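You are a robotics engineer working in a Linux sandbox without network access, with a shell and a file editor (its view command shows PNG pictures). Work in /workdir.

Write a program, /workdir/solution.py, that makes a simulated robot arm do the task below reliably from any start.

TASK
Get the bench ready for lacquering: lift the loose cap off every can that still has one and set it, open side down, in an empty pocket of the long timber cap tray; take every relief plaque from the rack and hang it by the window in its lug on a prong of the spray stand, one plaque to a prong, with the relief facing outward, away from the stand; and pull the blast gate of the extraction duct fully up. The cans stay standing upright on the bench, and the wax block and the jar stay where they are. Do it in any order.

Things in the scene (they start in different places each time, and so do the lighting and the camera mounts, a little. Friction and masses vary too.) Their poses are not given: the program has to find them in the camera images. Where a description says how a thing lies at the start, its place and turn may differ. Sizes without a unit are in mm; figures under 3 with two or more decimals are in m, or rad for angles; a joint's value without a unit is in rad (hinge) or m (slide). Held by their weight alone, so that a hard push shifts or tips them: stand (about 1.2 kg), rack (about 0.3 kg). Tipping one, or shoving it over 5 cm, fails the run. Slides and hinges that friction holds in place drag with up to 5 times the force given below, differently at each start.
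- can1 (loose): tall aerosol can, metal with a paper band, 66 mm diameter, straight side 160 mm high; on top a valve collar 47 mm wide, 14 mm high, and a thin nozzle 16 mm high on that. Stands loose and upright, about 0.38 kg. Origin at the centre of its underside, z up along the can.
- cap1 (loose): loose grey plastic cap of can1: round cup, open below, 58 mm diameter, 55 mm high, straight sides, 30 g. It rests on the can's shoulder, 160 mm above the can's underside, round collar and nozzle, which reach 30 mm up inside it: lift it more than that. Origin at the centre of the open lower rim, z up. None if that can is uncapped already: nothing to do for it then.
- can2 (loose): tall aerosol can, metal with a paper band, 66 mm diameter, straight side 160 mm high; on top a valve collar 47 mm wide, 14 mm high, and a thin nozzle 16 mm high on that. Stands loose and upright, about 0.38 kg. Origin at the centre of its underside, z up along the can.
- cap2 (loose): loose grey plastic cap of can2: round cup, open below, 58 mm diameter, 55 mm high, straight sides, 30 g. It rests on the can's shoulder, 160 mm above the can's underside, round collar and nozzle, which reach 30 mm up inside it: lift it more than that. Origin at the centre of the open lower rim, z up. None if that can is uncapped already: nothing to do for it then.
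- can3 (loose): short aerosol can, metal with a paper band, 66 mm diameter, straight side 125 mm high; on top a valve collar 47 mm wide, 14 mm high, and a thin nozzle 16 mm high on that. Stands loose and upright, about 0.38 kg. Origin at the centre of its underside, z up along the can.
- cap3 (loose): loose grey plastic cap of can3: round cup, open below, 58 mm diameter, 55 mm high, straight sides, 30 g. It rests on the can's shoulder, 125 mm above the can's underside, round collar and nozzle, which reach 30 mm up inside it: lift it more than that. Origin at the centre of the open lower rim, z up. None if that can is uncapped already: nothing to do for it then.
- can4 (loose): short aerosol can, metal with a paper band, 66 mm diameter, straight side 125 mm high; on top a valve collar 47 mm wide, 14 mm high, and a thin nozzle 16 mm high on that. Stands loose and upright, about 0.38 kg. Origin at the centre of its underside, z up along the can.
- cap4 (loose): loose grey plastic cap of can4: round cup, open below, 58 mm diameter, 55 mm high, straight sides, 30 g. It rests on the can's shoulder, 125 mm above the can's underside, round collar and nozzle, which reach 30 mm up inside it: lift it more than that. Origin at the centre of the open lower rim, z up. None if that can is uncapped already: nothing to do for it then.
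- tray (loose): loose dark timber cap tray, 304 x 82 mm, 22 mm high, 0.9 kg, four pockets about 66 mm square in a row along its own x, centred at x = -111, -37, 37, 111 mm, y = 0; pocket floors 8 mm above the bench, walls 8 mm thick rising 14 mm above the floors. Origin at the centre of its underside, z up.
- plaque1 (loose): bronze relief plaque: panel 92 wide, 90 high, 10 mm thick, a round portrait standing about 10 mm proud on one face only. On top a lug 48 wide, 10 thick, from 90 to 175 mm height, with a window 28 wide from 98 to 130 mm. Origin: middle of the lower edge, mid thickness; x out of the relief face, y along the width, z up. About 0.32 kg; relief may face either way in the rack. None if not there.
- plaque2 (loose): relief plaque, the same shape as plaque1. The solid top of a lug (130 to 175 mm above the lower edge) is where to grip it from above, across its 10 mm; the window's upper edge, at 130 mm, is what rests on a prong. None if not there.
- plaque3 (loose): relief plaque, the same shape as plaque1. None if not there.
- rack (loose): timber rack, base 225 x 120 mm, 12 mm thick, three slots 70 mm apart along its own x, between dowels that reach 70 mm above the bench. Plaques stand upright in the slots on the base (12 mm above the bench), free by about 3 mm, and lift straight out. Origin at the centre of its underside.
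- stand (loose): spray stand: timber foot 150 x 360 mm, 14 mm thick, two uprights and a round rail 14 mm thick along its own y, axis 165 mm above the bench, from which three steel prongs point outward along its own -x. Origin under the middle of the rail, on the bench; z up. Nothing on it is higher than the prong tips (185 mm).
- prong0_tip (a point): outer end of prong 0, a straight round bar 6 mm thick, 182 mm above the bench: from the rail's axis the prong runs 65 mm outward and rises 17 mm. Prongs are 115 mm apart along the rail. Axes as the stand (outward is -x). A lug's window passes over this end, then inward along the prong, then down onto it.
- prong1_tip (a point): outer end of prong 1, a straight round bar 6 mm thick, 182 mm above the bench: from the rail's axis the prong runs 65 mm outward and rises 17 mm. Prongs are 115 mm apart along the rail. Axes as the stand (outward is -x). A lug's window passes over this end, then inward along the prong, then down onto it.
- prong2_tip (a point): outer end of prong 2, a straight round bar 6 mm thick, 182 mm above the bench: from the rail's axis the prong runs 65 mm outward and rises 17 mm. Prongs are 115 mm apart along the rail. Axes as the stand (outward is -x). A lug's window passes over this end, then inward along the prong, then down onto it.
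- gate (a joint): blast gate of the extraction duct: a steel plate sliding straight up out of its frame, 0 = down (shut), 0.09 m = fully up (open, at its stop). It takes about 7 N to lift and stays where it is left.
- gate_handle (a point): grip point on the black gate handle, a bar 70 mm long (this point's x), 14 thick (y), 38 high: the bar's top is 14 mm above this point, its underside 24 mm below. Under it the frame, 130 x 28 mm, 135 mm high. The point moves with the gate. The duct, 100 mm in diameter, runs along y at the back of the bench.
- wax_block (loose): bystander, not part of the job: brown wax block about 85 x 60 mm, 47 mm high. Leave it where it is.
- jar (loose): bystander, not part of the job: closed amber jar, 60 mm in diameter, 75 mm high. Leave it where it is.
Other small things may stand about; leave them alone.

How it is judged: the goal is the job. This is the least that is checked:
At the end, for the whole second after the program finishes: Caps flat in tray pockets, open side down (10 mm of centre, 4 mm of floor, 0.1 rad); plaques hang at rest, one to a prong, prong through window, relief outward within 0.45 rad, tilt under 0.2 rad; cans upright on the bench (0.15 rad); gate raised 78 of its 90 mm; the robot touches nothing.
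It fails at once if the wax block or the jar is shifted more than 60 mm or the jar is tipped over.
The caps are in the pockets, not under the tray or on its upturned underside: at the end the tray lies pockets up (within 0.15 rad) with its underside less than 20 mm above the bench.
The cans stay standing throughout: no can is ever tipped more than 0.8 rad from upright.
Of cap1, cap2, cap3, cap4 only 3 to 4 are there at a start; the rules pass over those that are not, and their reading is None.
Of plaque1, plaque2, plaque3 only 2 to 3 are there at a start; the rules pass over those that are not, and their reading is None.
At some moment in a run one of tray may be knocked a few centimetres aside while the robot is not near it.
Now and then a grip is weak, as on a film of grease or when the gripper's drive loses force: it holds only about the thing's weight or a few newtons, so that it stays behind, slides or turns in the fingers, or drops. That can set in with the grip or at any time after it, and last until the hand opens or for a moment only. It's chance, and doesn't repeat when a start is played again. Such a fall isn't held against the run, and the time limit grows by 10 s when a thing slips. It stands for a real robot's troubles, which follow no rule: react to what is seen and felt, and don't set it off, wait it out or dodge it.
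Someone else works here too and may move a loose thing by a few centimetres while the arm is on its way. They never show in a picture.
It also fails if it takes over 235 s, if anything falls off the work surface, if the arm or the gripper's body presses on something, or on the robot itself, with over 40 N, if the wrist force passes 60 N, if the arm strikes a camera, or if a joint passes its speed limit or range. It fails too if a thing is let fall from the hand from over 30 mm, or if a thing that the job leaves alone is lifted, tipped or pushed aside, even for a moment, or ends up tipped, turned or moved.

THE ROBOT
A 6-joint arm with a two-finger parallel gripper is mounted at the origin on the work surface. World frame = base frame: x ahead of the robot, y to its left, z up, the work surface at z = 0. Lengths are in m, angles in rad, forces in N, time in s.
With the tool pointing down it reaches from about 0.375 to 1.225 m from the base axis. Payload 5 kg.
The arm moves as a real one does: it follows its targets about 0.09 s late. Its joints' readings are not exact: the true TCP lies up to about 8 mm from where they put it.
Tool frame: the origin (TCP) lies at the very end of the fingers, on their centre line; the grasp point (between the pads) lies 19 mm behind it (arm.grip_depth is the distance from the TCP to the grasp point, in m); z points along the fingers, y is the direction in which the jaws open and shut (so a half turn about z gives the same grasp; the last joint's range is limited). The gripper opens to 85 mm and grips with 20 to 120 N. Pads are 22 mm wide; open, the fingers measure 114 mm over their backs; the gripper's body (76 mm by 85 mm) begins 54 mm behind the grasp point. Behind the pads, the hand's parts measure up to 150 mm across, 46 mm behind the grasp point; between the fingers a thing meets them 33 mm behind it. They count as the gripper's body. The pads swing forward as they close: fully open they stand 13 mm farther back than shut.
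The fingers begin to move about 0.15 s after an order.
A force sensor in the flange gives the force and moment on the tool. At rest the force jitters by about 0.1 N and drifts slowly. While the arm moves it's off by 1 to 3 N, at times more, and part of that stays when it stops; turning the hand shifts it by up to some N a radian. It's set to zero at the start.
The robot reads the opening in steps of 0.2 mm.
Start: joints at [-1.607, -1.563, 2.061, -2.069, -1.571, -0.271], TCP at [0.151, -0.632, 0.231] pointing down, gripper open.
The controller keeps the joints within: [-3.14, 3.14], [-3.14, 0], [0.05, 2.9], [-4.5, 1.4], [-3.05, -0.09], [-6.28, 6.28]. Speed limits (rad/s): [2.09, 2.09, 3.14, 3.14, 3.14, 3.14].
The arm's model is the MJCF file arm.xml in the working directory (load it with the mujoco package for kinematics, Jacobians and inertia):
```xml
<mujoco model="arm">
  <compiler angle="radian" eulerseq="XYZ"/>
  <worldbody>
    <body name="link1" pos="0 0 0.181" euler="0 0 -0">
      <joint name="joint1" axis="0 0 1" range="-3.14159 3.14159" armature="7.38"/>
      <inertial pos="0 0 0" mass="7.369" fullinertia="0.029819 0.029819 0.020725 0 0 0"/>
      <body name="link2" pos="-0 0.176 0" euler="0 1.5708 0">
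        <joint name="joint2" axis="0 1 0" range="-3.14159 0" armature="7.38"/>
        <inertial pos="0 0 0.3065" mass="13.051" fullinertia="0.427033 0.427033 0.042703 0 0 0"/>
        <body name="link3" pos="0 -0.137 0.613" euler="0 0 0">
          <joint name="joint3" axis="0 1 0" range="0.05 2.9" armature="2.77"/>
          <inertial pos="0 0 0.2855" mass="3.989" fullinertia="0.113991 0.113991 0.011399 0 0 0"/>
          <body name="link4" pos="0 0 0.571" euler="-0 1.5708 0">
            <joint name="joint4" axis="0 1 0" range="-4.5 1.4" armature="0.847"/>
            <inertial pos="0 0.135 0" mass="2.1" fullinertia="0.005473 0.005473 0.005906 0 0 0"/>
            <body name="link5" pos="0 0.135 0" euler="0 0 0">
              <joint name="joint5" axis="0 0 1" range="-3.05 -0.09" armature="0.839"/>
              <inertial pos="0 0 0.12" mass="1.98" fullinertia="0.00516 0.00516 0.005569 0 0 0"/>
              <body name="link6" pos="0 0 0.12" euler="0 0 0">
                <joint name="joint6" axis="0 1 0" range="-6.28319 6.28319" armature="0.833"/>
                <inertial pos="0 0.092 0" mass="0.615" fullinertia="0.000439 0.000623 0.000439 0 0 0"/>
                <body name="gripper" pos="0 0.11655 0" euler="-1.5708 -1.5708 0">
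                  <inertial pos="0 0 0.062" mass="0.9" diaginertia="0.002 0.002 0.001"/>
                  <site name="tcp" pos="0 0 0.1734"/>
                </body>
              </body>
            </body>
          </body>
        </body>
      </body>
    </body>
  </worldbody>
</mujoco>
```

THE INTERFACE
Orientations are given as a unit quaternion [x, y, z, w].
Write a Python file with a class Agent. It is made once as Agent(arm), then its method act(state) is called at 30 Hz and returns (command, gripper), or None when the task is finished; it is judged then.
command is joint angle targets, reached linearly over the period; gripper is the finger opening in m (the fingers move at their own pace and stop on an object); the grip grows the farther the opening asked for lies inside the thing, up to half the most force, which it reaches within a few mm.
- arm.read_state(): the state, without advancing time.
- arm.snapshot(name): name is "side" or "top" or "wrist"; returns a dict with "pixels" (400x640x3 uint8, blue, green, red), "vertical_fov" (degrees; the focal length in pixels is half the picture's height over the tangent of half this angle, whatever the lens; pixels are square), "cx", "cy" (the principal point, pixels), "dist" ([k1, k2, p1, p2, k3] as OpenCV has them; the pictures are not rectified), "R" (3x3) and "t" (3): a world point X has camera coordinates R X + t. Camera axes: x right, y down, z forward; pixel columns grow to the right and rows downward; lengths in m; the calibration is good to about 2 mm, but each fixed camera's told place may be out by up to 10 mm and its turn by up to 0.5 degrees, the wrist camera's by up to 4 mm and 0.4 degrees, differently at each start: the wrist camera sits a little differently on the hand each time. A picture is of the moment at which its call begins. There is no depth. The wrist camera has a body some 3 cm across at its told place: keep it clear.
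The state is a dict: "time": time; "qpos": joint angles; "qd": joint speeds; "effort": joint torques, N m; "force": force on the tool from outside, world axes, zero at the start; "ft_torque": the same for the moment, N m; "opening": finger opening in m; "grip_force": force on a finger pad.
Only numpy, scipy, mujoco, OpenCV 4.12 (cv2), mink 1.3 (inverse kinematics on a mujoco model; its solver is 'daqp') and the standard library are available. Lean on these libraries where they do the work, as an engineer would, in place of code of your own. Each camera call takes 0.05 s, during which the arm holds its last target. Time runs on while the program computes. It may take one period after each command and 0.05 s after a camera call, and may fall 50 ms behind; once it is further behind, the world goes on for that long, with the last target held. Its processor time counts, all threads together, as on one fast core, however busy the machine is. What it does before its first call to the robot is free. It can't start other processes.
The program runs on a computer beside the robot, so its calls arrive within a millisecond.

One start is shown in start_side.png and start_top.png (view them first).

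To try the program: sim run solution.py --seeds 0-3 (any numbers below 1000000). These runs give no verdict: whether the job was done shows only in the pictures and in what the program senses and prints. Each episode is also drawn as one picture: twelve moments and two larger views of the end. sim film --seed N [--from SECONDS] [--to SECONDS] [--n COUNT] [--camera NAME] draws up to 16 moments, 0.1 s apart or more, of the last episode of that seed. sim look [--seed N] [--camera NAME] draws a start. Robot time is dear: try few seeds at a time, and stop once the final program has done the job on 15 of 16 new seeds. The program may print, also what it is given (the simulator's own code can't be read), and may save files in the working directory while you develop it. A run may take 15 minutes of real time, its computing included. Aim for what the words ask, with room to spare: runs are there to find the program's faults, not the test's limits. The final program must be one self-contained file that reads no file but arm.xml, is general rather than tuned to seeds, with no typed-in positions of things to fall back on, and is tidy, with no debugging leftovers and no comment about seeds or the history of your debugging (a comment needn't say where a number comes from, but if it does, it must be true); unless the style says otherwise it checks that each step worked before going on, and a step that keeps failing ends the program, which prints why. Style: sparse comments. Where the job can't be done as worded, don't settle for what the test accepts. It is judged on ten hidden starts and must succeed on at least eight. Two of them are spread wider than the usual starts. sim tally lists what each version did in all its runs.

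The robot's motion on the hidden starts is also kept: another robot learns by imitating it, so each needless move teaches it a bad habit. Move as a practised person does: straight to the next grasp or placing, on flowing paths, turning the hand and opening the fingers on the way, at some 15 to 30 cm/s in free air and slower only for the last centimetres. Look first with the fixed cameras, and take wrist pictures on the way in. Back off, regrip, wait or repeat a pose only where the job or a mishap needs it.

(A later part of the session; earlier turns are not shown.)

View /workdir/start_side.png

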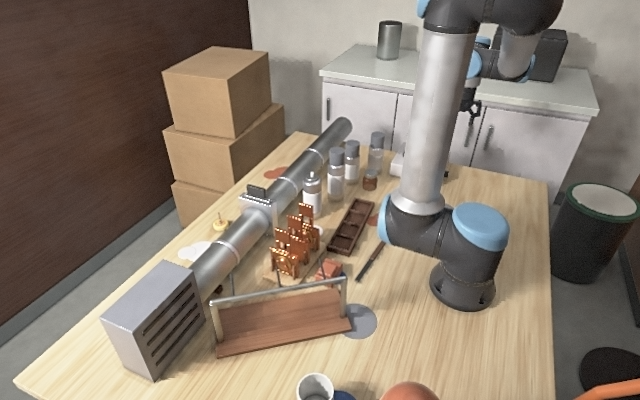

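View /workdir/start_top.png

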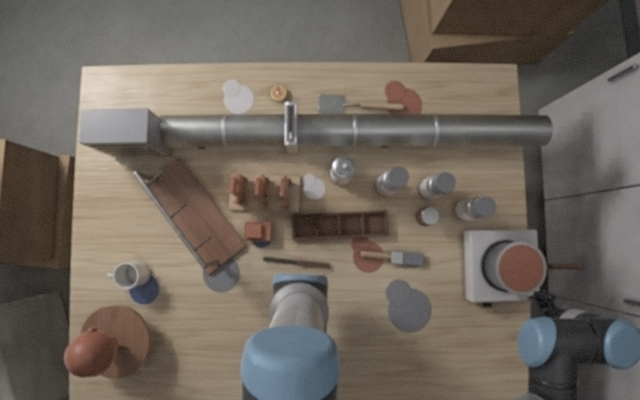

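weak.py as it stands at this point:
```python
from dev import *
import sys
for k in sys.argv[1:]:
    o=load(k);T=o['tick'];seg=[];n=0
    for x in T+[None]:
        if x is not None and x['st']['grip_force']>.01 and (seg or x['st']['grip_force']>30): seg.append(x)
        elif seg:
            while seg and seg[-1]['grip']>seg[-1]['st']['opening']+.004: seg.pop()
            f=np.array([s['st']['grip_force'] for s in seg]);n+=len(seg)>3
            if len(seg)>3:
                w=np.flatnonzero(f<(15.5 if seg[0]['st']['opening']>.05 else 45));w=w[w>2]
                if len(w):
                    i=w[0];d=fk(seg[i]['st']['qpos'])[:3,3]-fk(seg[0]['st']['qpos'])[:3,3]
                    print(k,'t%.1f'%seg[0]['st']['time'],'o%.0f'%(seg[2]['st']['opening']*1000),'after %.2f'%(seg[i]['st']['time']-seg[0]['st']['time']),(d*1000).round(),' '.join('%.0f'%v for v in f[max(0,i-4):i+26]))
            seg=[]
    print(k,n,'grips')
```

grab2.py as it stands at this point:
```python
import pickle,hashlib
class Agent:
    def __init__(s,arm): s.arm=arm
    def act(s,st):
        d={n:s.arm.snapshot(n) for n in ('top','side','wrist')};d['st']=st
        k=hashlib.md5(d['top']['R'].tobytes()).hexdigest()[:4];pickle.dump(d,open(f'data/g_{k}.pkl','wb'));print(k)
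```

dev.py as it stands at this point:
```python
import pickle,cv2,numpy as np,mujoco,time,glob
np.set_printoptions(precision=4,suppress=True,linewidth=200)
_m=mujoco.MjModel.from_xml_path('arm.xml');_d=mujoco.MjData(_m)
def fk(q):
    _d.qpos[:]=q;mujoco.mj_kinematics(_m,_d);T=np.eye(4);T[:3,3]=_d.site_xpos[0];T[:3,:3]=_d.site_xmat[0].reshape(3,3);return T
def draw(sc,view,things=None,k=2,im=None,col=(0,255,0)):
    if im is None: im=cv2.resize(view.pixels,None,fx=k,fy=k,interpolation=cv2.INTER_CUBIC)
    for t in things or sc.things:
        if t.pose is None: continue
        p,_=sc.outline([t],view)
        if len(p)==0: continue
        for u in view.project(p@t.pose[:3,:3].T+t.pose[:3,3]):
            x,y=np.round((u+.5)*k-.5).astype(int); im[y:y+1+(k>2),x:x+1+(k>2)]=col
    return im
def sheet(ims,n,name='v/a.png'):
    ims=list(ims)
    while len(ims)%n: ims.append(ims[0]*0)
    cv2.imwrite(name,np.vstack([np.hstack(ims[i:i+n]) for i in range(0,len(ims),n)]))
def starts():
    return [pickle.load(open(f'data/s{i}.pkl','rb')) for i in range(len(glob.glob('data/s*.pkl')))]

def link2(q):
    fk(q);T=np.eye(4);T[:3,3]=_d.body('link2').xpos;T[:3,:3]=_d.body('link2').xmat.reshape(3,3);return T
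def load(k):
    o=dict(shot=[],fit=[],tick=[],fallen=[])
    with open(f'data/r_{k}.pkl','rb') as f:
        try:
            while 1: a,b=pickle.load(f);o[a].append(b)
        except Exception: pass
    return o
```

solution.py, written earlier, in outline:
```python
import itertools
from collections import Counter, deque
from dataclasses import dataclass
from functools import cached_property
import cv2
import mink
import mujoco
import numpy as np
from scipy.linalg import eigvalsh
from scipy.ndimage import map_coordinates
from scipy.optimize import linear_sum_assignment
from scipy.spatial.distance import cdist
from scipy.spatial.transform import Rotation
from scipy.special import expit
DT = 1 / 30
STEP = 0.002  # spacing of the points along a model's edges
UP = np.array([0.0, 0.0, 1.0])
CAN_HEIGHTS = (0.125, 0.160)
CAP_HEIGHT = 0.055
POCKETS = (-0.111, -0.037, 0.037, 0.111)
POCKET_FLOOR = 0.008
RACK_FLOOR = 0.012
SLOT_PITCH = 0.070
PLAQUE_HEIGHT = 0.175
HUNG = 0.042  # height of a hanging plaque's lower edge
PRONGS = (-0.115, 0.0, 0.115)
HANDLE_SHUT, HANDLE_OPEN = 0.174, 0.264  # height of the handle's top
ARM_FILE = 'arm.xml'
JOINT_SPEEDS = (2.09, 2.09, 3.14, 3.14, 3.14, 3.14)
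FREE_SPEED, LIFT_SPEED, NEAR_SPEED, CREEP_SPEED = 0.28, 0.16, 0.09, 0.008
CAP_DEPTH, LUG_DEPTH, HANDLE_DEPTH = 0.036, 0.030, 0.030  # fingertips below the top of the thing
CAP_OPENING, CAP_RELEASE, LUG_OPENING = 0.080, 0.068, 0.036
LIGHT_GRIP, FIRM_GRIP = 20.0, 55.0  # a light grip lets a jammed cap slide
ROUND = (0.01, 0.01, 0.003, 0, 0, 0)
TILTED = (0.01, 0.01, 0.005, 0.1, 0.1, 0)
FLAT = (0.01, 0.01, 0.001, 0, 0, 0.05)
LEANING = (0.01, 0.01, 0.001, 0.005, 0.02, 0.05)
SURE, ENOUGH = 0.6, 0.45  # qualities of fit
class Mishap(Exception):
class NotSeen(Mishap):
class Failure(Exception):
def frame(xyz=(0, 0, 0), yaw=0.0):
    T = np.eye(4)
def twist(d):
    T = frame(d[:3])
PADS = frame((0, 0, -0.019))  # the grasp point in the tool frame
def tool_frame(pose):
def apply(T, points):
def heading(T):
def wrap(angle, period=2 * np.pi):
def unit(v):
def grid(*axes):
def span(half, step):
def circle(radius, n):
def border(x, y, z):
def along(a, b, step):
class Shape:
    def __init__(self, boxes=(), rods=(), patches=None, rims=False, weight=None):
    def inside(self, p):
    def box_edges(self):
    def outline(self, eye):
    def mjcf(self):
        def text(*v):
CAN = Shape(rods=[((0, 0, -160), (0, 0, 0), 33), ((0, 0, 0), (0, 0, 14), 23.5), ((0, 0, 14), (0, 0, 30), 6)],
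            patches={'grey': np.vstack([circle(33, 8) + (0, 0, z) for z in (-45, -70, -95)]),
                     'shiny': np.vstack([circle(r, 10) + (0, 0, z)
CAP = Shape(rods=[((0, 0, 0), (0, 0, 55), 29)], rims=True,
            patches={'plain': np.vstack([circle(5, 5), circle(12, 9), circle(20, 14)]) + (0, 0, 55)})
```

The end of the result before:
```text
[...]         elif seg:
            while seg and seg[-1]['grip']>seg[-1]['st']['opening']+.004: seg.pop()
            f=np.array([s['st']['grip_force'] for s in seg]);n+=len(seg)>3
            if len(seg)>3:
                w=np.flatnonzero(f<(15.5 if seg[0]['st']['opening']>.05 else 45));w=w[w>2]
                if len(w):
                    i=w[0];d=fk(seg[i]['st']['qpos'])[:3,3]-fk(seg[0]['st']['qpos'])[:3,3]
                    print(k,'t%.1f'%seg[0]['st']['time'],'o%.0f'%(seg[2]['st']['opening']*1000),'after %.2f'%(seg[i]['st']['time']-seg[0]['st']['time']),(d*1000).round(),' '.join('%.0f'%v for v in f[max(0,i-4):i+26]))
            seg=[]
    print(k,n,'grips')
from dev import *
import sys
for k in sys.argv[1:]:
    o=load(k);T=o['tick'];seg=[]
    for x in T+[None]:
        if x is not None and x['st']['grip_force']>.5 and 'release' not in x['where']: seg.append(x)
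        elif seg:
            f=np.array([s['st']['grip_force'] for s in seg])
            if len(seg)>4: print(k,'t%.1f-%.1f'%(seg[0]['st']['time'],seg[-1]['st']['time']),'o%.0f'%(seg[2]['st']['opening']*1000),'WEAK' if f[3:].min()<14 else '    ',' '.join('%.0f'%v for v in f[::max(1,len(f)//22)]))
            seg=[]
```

```bash
cd /workdir && sim film --seed 37 --from 8.15 --to 8.45 --n 4 --camera wrist;sim film --seed 37 --from 8.3 --to 8.6 --n 4 --camera wrist; python weak.py a0 5d53 69bf 858a e91e b5d53 b69bf b858a be91e c2cd0 ccad8 cd33b cf730 e0811 e1659 e2480 e4edd e6b27 ea584 eb11b ec85d f1659 f2480 f4edd f6b27 f7c3f fa584 fc85d fd8fc 2>&1 | grep -v grips; sim run grab2.py --seeds 41
```

```text
picture: /workdir/pics/part_28_37.png
picture: /workdir/pics/part_29_37.png
5d53 t23.7 o9 after 0.22 [-0. -0.  0.] 59 59 59 59 44 15 9 8 7 6 5 4 4 6
69bf t30.0 o9 after 0.80 [-3.  2. 70.] 56 56 53 48 44 39 35 31 28 25 23 21 19 18 17 17 17 17 17 17 17 17 17 17 17 17 17 17 17 17
69bf t38.0 o9 after 0.80 [ 1.  5. 70.] 56 56 53 49 44 40 36 32 28 25 23 21 19 17 17 17 17 17 17 17 17 17 17 17 17 17 17 17 17 17
69bf t46.6 o9 after 0.90 [-23.  21.  79.] 58 54 50 46 42 38 34 30 27 25 23 21 20 19 18 18 18 18 18 18 18 18 18 18 18 18 18 18 18 18
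858a t28.8 o9 after 0.25 [-1.  0.  1.] 59 59 58 58 19 13 12 10 9 7 6 6 9
858a t34.1 o8 after 0.15 [-0. -0.  0.] 38 39 39 39 38 38 38 38 38 38 38 38 38 38 38 38 38 38 38 38 38 38 38 38 37 36 36 35 34
858a t42.4 o9 after 0.22 [-0.  0.  0.] 59 59 59 59 30 14 10 10 8 7 6 5 5 5
e91e t31.1 o9 after 0.83 [-3.  4. 74.] 57 54 50 46 41 37 33 29 26 23 21 19 18 17 17 17 17 17 17 17 17 17 17 17 17 17 16 16 16 16
e91e t38.4 o9 after 0.90 [-11.   6.  78.] 58 54 50 46 42 37 34 30 27 24 22 21 19 19 18 18 18 18 18 18 18 18 18 18 18 18 18 18 18 18
b5d53 t23.7 o9 after 0.22 [-0. -0.  0.] 59 59 59 59 44 15 9 8 7 6 5 4 4 6
b69bf t30.0 o9 after 0.80 [-3.  2. 70.] 56 56 53 48 44 39 35 31 28 25 23 21 19 18 17 17 17 17 17 17 17 17 17 17 17 17 17 17 17 17
b69bf t38.0 o9 after 0.80 [ 1.  5. 70.] 56 56 53 49 44 40 36 32 28 25 23 21 19 17 17 17 17 17 17 17 17 17 17 17 17 17 17 17 17 17
b69bf t46.6 o9 after 0.90 [-23.  21.  79.] 58 54 50 46 42 38 34 30 27 25 23 21 20 19 18 18 18 18 18 18 18 18 18 18 18 18 18 18 18 18
b858a t28.8 o9 after 0.25 [-1.  0.  1.] 59 59 58 58 19 13 12 10 9 7 6 6 9
b858a t34.1 o8 after 0.15 [-0. -0.  0.] 38 39 39 39 38 38 38 38 38 38 38 38 38 38 38 38 38 38 38 38 38 38 38 38 37 36 36 35 34
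b858a t42.4 o9 after 0.22 [-0.  0.  0.] 59 59 59 59 30 14 10 10 8 7 6 5 5 5
be91e t31.1 o9 after 0.83 [-3.  4. 74.] 57 54 50 46 41 37 33 29 26 23 21 19 18 17 17 17 17 17 17 17 17 17 17 17 17 17 16 16 16 16
be91e t38.4 o9 after 0.90 [-11.   6.  78.] 58 54 50 46 42 37 34 30 27 24 22 21 19 19 18 18 18 18 18 18 18 18 18 18 18 18 18 18 18 18
cf730 t5.4 o57 after 3.72 [-59. 135.  20.] 23 23 19 18 15 15 15 15 15 15 15 15 15 15 15 15 15 15 15 15 15 15 15 15 15 15 15 15 15 15
e0811 t6.7 o57 after 0.57 [-2.  2. 34.] 64 63 63 27 12 31 31 31 31 31 31 31 31 31 31 31 31 31 31 31 31 31 31 30 29 28 27 26 24 24
e1659 t18.7 o57 after 0.60 [-3.  4. 40.] 36 32 32 18 15 14 14 14 14 14 14 14 14 14 14 14 14 14 14 14 14 14 14 14 14 14 14 14 14 14
e1659 t45.5 o9 after 0.22 [-0.  0.  0.] 59 59 59 59 44
e4edd t13.2 o57 after 0.57 [-3.  1. 34.] 64 34 34 29 9 5 4 4 4 4 4 4 4 4 4 4 4
eb11b t19.0 o57 after 0.57 [-1.  1. 35.] 64 55 54 36 11 7 6 6 22 35 36 36 36 36 36 36 36 36
ec85d t19.4 o57 after 0.57 [-1.  1. 35.] 64 62 60 49 15 9 25 36 36 36 36 36 36 36 36 36 36 36 36 36 36 36 36 36 36 36 36 35 34 32
ec85d t26.7 o57 after 15.40 [-143.  118. -122.] 22 22 21 22 8 3 3 3 3 64 64 64 64 64 64 64 64 64 64 64 64 64 64 64 64 64 62 58 54 49
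f7c3f t19.1 o56 after 0.57 [-2. -1. 34.] 64 63 63 35 11 5 4 4 24 38 38 63 63 63 63 63 63 57 53 49 49 46 43 40 37 35 33 31 30 28
fc85d t41.3 o9 after 0.22 [-0.  0.  0.] 61 61 61 60 18
fc85d t49.4 o9 after 0.22 [-0.  0.  0.] 61 61 61 60 26 11
seed 41: ran (1.45 s)
  peaks (forces smoothed over 0.04 s; joint_speed as a share of its limit): {'wrist_N': 0.02, 'joint_speed': 0.0}
  printed:
    9fd4
1 run
```

```bash
cd /workdir && python -c "
import cv2,numpy as np
cv2.imwrite('v/a.png',np.hstack([cv2.imread('pics/part_28_37.png'),cv2.imread('pics/part_29_37.png')])[:, :][::1,::1])"; python show.py f7c3f t 19.0 20.2 | cut -c1-140;  python show.py fc85d t 41.2 42.2 | cut -c1-140
```

View /workdir/v/a.png

```text
19.02 [ 481.4 -163.6  181.4] -1.73 tz181.5 F [-1.6  0.4  0.1] o69.7/54.0 g0.0 cpu0 0 pick_cap>take>until
19.06 [ 481.4 -163.6  181.4] -1.73 tz181.5 F [-1.7  0.4 -0. ] o65.0/54.0 g0.0 cpu1 0 pick_cap>take>until
19.09 [ 481.4 -163.6  181.4] -1.73 tz181.5 F [-1.8  0.3  0.1] o60.3/54.0 g0.0 cpu0 0 pick_cap>take>until
19.12 [ 481.5 -163.7  181.6] -1.73 tz181.5 F [-2.   0.4  8.6] o56.6/54.0 g62.9 cpu1 0 run>pick_cap>take
19.16 [ 481.7 -163.8  181.8] -1.73 tz181.6 F [-1.1 -0.1  2.3] o56.4/55.2 g63.2 cpu27 44 approach>lifting>until
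19.24 [ 481.7 -163.8  181.8] -1.73 tz182.0 F [-1.3  0.2  3.8] o56.4/55.3 g63.2 cpu0 44 approach>lifting>until
19.27 [ 481.7 -163.8  181.8] -1.73 tz183.2 F [-1.  -0.2  2.3] o56.4/55.3 g63.2 cpu0 44 approach>lifting>until
19.31 [ 481.6 -163.7  181.9] -1.73 tz185.3 F [-1.7  0.6 -0.1] o56.4/55.4 g63.4 cpu0 44 approach>lifting>until
19.34 [ 481.4 -163.6  182.2] -1.73 tz188.5 F [-1.6  0.3 -1.1] o56.4/55.5 g63.5 cpu1 44 approach>lifting>until
19.38 [ 481.3 -163.5  183.1] -1.73 tz192.7 F [-1.3  0.2 -1.6] o56.4/55.6 g63.5 cpu0 44 approach>lifting>until
19.41 [ 481.2 -163.5  184.9] -1.73 tz197.6 F [-0.6  1.1 -2.3] o56.4/55.7 g63.5 cpu0 44 approach>lifting>until
19.44 [ 481.2 -163.4  187.5] -1.73 tz202.8 F [-1.2  1.  -1. ] o56.4/55.8 g63.5 cpu82 42 approach>lifting>check_load
19.52 [ 481.5 -163.7  195.4] -1.73 tz208.2 F [-0.8 -0.4 -0.7] o56.4/55.9 g63.5 cpu583 37 lifting>locate_tray>fit
19.56 [ 481.4 -163.6  197.9] -1.73 tz213.6 F [ 0.1 -0.3 -2.6] o56.4/56.0 g63.5 cpu7 34 lifting>locate_tray>fit
19.59 [ 481.2 -163.6  201.4] -1.73 tz218.8 F [-0.2 -0.5 -2.4] o56.4/56.0 g63.1 cpu6 37 place_cap>approach>until
19.62 [ 481.  -163.6  205.9] -1.73 tz223.8 F [-1.7  0.8 -1.1] o56.4/56.1 g63.0 cpu0 33 place_cap>approach>until
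19.66 [ 480.5 -164.   210.8] -1.73 tz228.2 F [-2.8  0.3 -0.8] o56.9/56.2 g35.1 cpu0 31 place_cap>approach>until
19.69 [ 479.3 -164.7  215.9] -1.73 tz231.6 F [ 0.6  1.  -0.7] o57.6/56.2 g11.2 cpu1 28 place_cap>approach>until
19.73 [ 477.3 -166.   220.9] -1.73 tz233.6 F [ 0.9 -0.2 -0.6] o57.8/56.5 g5.5 cpu3 26 place_cap>approach>until
19.76 [ 474.2 -167.9  225.4] -1.73 tz234.1 F [0.6 1.1 0.5] o57.8/53.0 g4.3 cpu1 24 place_cap>approach>until
19.79 [ 469.9 -170.4  229.1] -1.73 tz232.9 F [1.  1.6 0.5] o57.8/53.0 g3.9 cpu1 23 place_cap>approach>until
19.82 [ 464.6 -173.5  231.6] -1.73 tz230.4 F [ 0.1  2.  -0.2] o57.3/56.0 g24.0 cpu4 21 place_cap>approach>until
19.86 [ 458.4 -177.   232.7] -1.73 tz226.8 F [-0.9  0.6  0.5] o56.9/56.1 g37.9 cpu0 19 place_cap>approach>until
19.89 [ 451.8 -180.9  232.5] -1.73 tz222.6 F [-1.6 -0.5  1.3] o56.9/56.1 g38.0 cpu2 17 place_cap>approach>until
19.93 [ 444.9 -184.8  230.9] -1.73 tz217.9 F [-1.1  0.1  1. ] o56.4/56.2 g63.4 cpu1 16 place_cap>approach>until
19.96 [ 437.7 -188.8  228.1] -1.73 tz212.8 F [-1.4 -0.6  0.7] o56.4/56.3 g63.5 cpu0 14 place_cap>approach>until
19.99 [ 430.5 -192.8  224.4] -1.73 tz207.3 F [-1.   0.3 -0.1] o56.4/56.4 g63.5 cpu0 12 place_cap>approach>until
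20.02 [ 423.5 -196.7  220.1] -1.73 tz201.4 F [ 0.1  0.5 -0.6] o56.4/56.4 g63.5 cpu2 11 place_cap>approach>until
20.06 [ 416.6 -200.5  215.3] -1.73 tz195.0 F [-0.9  0.5 -1.1] o56.4/56.5 g63.5 cpu1 9 place_cap>approach>until
20.09 [ 410.  -204.1  210. ] -1.73 tz188.3 F [-1.8  0.5  0.9] o56.4/56.6 g63.5 cpu23 8 approach>look>check_load
20.18 [ 397.3 -210.5  197.9] -1.73 tz181.3 F [-2.4  2.  -1.7] o56.6/56.7 g56.5 cpu37 7 approach>look>check_load
41.23 [548.3 111.6 162.3] 3.03 tz162.3 F [-1.8  0.5  1.7] o10.3/6.0 g1.7 cpu0 0 grasp_lug>take>until
41.26 [548.5 111.6 162.4] 3.03 tz162.3 F [0.2 2.4 1. ] o9.1/6.0 g60.7 cpu1 0 pick_plaque>grasp_lug>take
41.29 [548.4 111.6 162.4] 3.03 tz162.4 F [-0.9  2.2  2.1] o9.1/6.0 g61.0 cpu111 44 approach>lifting>until
41.38 [548.4 111.6 162.4] 3.03 tz162.8 F [-1.   2.5  2.3] o9.1/6.0 g61.0 cpu0 44 approach>lifting>until
41.41 [548.4 111.5 162.4] 3.03 tz164.0 F [-0.2  1.9  0.9] o9.1/6.0 g60.9 cpu1 44 approach>lifting>until
41.44 [548.3 111.6 162.5] 3.03 tz166.1 F [-0.8  2.6 -2.2] o9.1/6.0 g60.3 cpu1 44 approach>lifting>until
41.48 [548.1 111.6 162.8] 3.03 tz166.1 F [-1.   2.6 -1.9] o9.8/6.0 g17.9 cpu2 0 run
41.51 [548.  111.6 163.7] 3.03 tz166.1 F [-1.8  2.8 -0.7] o9.8/22.0 g9.7 cpu0 0 recover>release>until
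41.54 [548.1 111.6 164.8] 3.03 tz166.1 F [-2.1  3.   0. ] o9.8/22.0 g8.7 cpu2 0 recover>release>until
41.58 [548.3 111.6 165.5] 3.03 tz166.1 F [-1.   2.7 -0.1] o9.8/22.0 g8.3 cpu0 0 recover>release>until
41.61 [548.3 111.6 165.9] 3.03 tz166.1 F [-1.3  2.3  0.1] o9.8/22.0 g8.2 cpu0 0 recover>release>until
41.64 [548.3 111.6 166. ] 3.03 tz166.1 F [-1.4  2.4 -0.5] o9.8/22.0 g8.1 cpu1 0 recover>release>until
41.67 [548.3 111.6 166.1] 3.03 tz166.1 F [-1.7  2.6  0.5] o11.2/22.0 g0.0 cpu1 0 recover>release>until
41.71 [548.3 111.6 166.1] 3.03 tz166.1 F [-1.5  2.4  0.4] o15.8/22.0 g0.0 cpu1 1 take>feel>until
41.74 [548.3 111.6 166.1] 3.03 tz165.9 F [-1.7  2.5  0.4] o20.5/22.0 g0.0 cpu0 0 take>feel>until
41.77 [548.3 111.6 166.1] 3.03 tz165.4 F [-1.6  2.4  0.4] o21.9/22.0 g0.0 cpu0 0 take>feel>until
41.81 [548.3 111.6 166.1] 3.03 tz164.7 F [-1.5  2.7  0.4] o21.9/22.0 g0.0 cpu0 0 take>feel>until
41.84 [548.4 111.6 165.9] 3.03 tz164.0 F [-1.6  2.4  0.4] o21.9/22.0 g0.0 cpu0 0 take>feel>until
41.88 [548.4 111.6 165.5] 3.03 tz163.3 F [-1.9  2.5  0.6] o21.9/22.0 g0.0 cpu1 0 take>feel>until
41.91 [548.4 111.6 165. ] 3.03 tz162.7 F [-1.7  2.4  0.7] o21.9/22.0 g0.0 cpu0 0 take>feel>until
41.94 [548.4 111.6 164.4] 3.03 tz162.4 F [-1.3  2.6  1.1] o21.9/22.0 g0.0 cpu0 0 take>feel>until
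41.98 [548.3 111.6 163.7] 3.03 tz162.3 F [-1.7  2.7  0.3] o21.9/22.0 g0.0 cpu0 0 take>feel>until
42.01 [548.3 111.6 163.1] 3.03 tz162.3 F [-1.6  3.1  0.1] o21.9/6.0 g0.0 cpu0 0 run>recover>take
42.04 [548.3 111.6 162.7] 3.03 tz162.3 F [-1.4  2.9 -0. ] o21.9/6.0 g0.0 cpu0 0 recover>take>until
42.08 [548.3 111.6 162.5] 3.03 tz162.3 F [-1.8  3.1  0.6] o21.9/6.0 g0.0 cpu0 0 recover>take>until
42.11 [548.3 111.6 162.3] 3.03 tz162.3 F [-1.5  2.7  0.5] o21.9/6.0 g0.0 cpu0 0 recover>take>until
42.14 [548.3 111.6 162.3] 3.03 tz162.3 F [-1.7  2.8  0.3] o21.9/6.0 g0.0 cpu0 0 recover>take>until
42.17 [548.3 111.6 162.2] 3.03 tz162.3 F [-1.5  2.9  0.5] o20.5/6.0 g0.0 cpu0 0 recover>take>until
```

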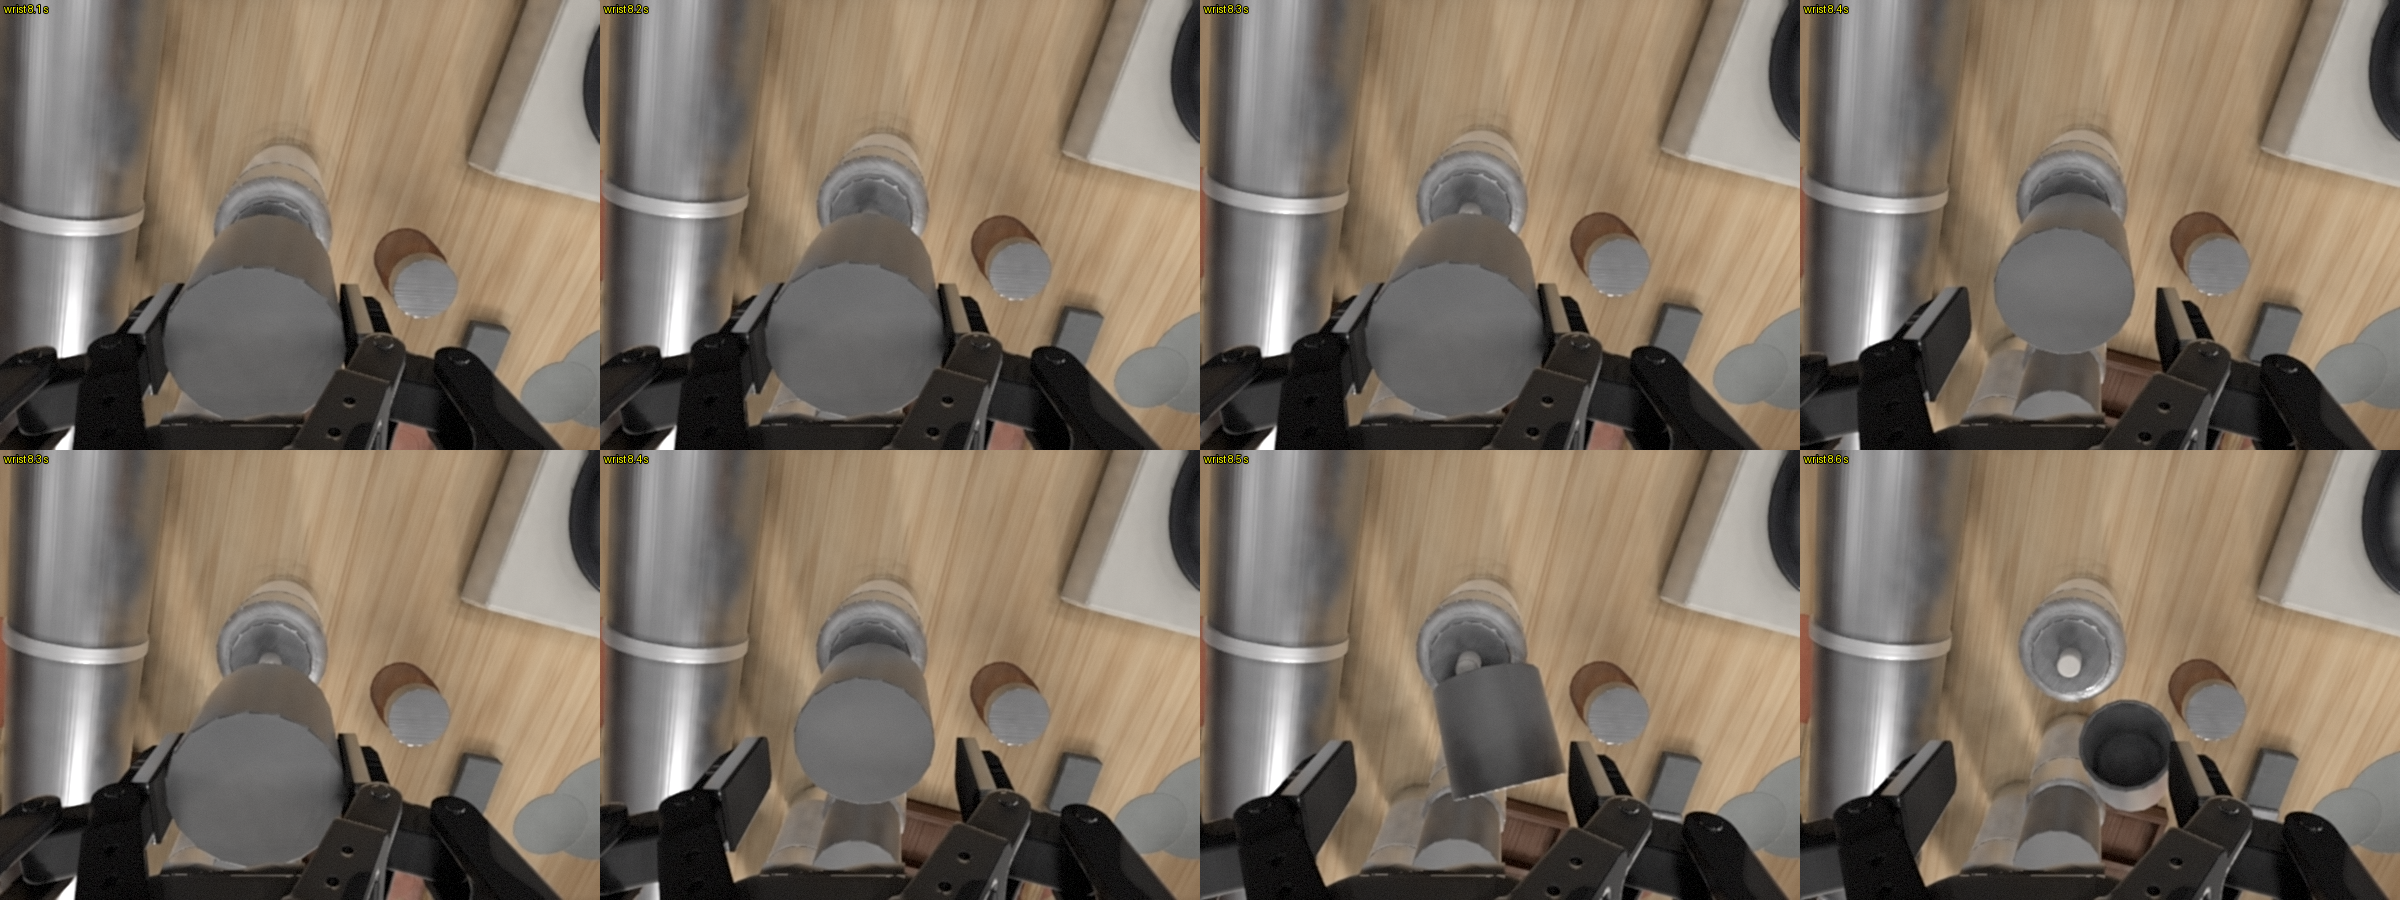

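```bash
cd /workdir && cat > t32.py <<'EOF'
from dev import *
from solution import *
import sys
d=pickle.load(open(f'data/g_{sys.argv[1]}.pkl','rb'))
sc=Scene();sc.upper_arm.pose=link2(d['st']['qpos']);top,side=View(d['top']),View(d['side']);S=Survey(sc,top,side)
oc=Survey.can_candidates
def cc(s):
    C=list(oc(s));can,cap=sc.cans[0],sc.caps[0]
    for p,c in C:
        cap.pose=None;print(p.round(3),c,'%.2f'%s.match([can,cap][:1+c],p,(-.11,.05)))
    return C
Survey.can_candidates=cc
S.everything()
for c,k in zip(sc.cans,sc.caps): print(c.position.round(3),k.pose is not None)
print(sc.next_best_can[:3,3],sc.jar.position)
ims=[]
for v in(top,side):
    im=cv2.resize(v.pixels,None,fx=3,fy=3,interpolation=cv2.INTER_CUBIC);draw(sc,v,[t for t in sc.cans+sc.caps+sc.plaques if t.pose is not None],k=3,im=im);ims.append(im)
g=cv2.resize(np.uint8(255*np.dstack([top.colour('grey'),top.colour('dull'),top.colour('grey')])),None,fx=3,fy=3)
cv2.imwrite('v/a.png',np.vstack([np.hstack([ims[0][350:1000,700:1600],ims[1][250:900,600:1500]]),np.hstack([g[350:1000,700:1600],cv2.resize(np.uint8(255*np.dstack([side.colour('grey')]*3)),None,fx=3,fy=3)[250:900,600:1500]])]))
EOF
python t32.py 9fd4; cat > t33.py <<'EOF'
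from dev import *
for k in '766f a75a 114e b651 6bc0 013a 0313 8171 c718 7c3f d8fc f1659 f2480 f4edd f6b27 fc85d'.split():
    T=load(k)['tick'];o=np.array([(x['st']['opening'],x['st']['grip_force']) for x in T]);m=o[:,1]>3
    print(k,*['%.1f-%.1f'%(v.min()*1e3,v.max()*1e3) if len(v) else '-' for v in [o[m&(o[:,0]>a)&(o[:,0]<b),0] for a,b in((.04,.07),(0,.011),(.0115,.02))]])
EOF
python t33.py
```

View /workdir/v/a.png

```text
[ 0.505 -0.17   0.125] True 0.56
[ 0.13  -0.29   0.125] True 0.49
[ 0.58  -0.325  0.125] True 0.46
[ 0.455 -0.525  0.125] True 0.46
[ 0.16  -0.7    0.125] True 0.45
[ 0.135 -0.33   0.125] True 0.43
[ 0.475 -0.025  0.125] True 0.44
[ 0.51  -0.175  0.125] False 0.50
[ 0.455 -0.54   0.125] False 0.39
[ 0.59  -0.335  0.125] False 0.39
[ 0.13  -0.35   0.125] False 0.38
[ 0.11  -0.31   0.125] False 0.37
[ 0.155 -0.695  0.125] False 0.35
[ 0.13  -0.275  0.125] False 0.27
[ 0.505 -0.17   0.16 ] True 0.56
[ 0.57  -0.315  0.16 ] True 0.50
[ 0.45  -0.515  0.16 ] True 0.48
[ 0.13  -0.295  0.16 ] True 0.46
[ 0.1   -0.675  0.16 ] True 0.43
[ 0.165 -0.685  0.16 ] True 0.40
[ 0.14  -0.335  0.16 ] True 0.39
[ 0.505 -0.17   0.16 ] False 0.51
[ 0.58  -0.325  0.16 ] False 0.47
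[ 0.115 -0.305  0.16 ] False 0.40
[ 0.45 -0.52  0.16] False 0.40
[ 0.135 -0.34   0.16 ] False 0.42
[ 0.1   -0.695  0.16 ] False 0.38
[ 0.155 -0.695  0.16 ] False 0.34
[ 0.505 -0.17   0.125] True
[ 0.57  -0.315  0.16 ] True
[ 0.13  -0.29   0.125] True
[ 0.13  -0.35   0.125] False
[ 0.45  -0.515  0.16 ] [0.24  0.535 0.   ]
766f 56.6-58.2 9.1-11.0 13.3-14.4
a75a 56.4-58.2 9.1-9.1 13.0-13.7
114e 56.6-57.8 9.1-10.3 13.3-14.4
b651 56.6-58.2 9.1-9.8 13.0-14.4
6bc0 56.4-58.2 9.1-9.1 13.3-13.7
013a 56.4-58.2 9.1-9.1 13.3-13.7
0313 56.4-58.2 9.1-9.1 13.3-13.7
8171 56.6-58.2 9.1-9.1 13.3-13.7
c718 56.6-58.2 9.1-9.1 13.3-13.7
7c3f 56.4-58.0 9.1-10.0 14.4-14.4
d8fc 56.6-58.2 9.1-10.5 13.0-13.7
f1659 57.1-58.2 9.1-9.1 13.0-14.4
f2480 56.4-58.2 9.1-9.1 13.0-13.7
f4edd 56.6-58.0 9.1-9.1 13.3-14.4
f6b27 56.6-57.8 9.1-10.3 13.3-14.4
fc85d 56.6-58.2 9.1-10.3 13.3-14.4
```

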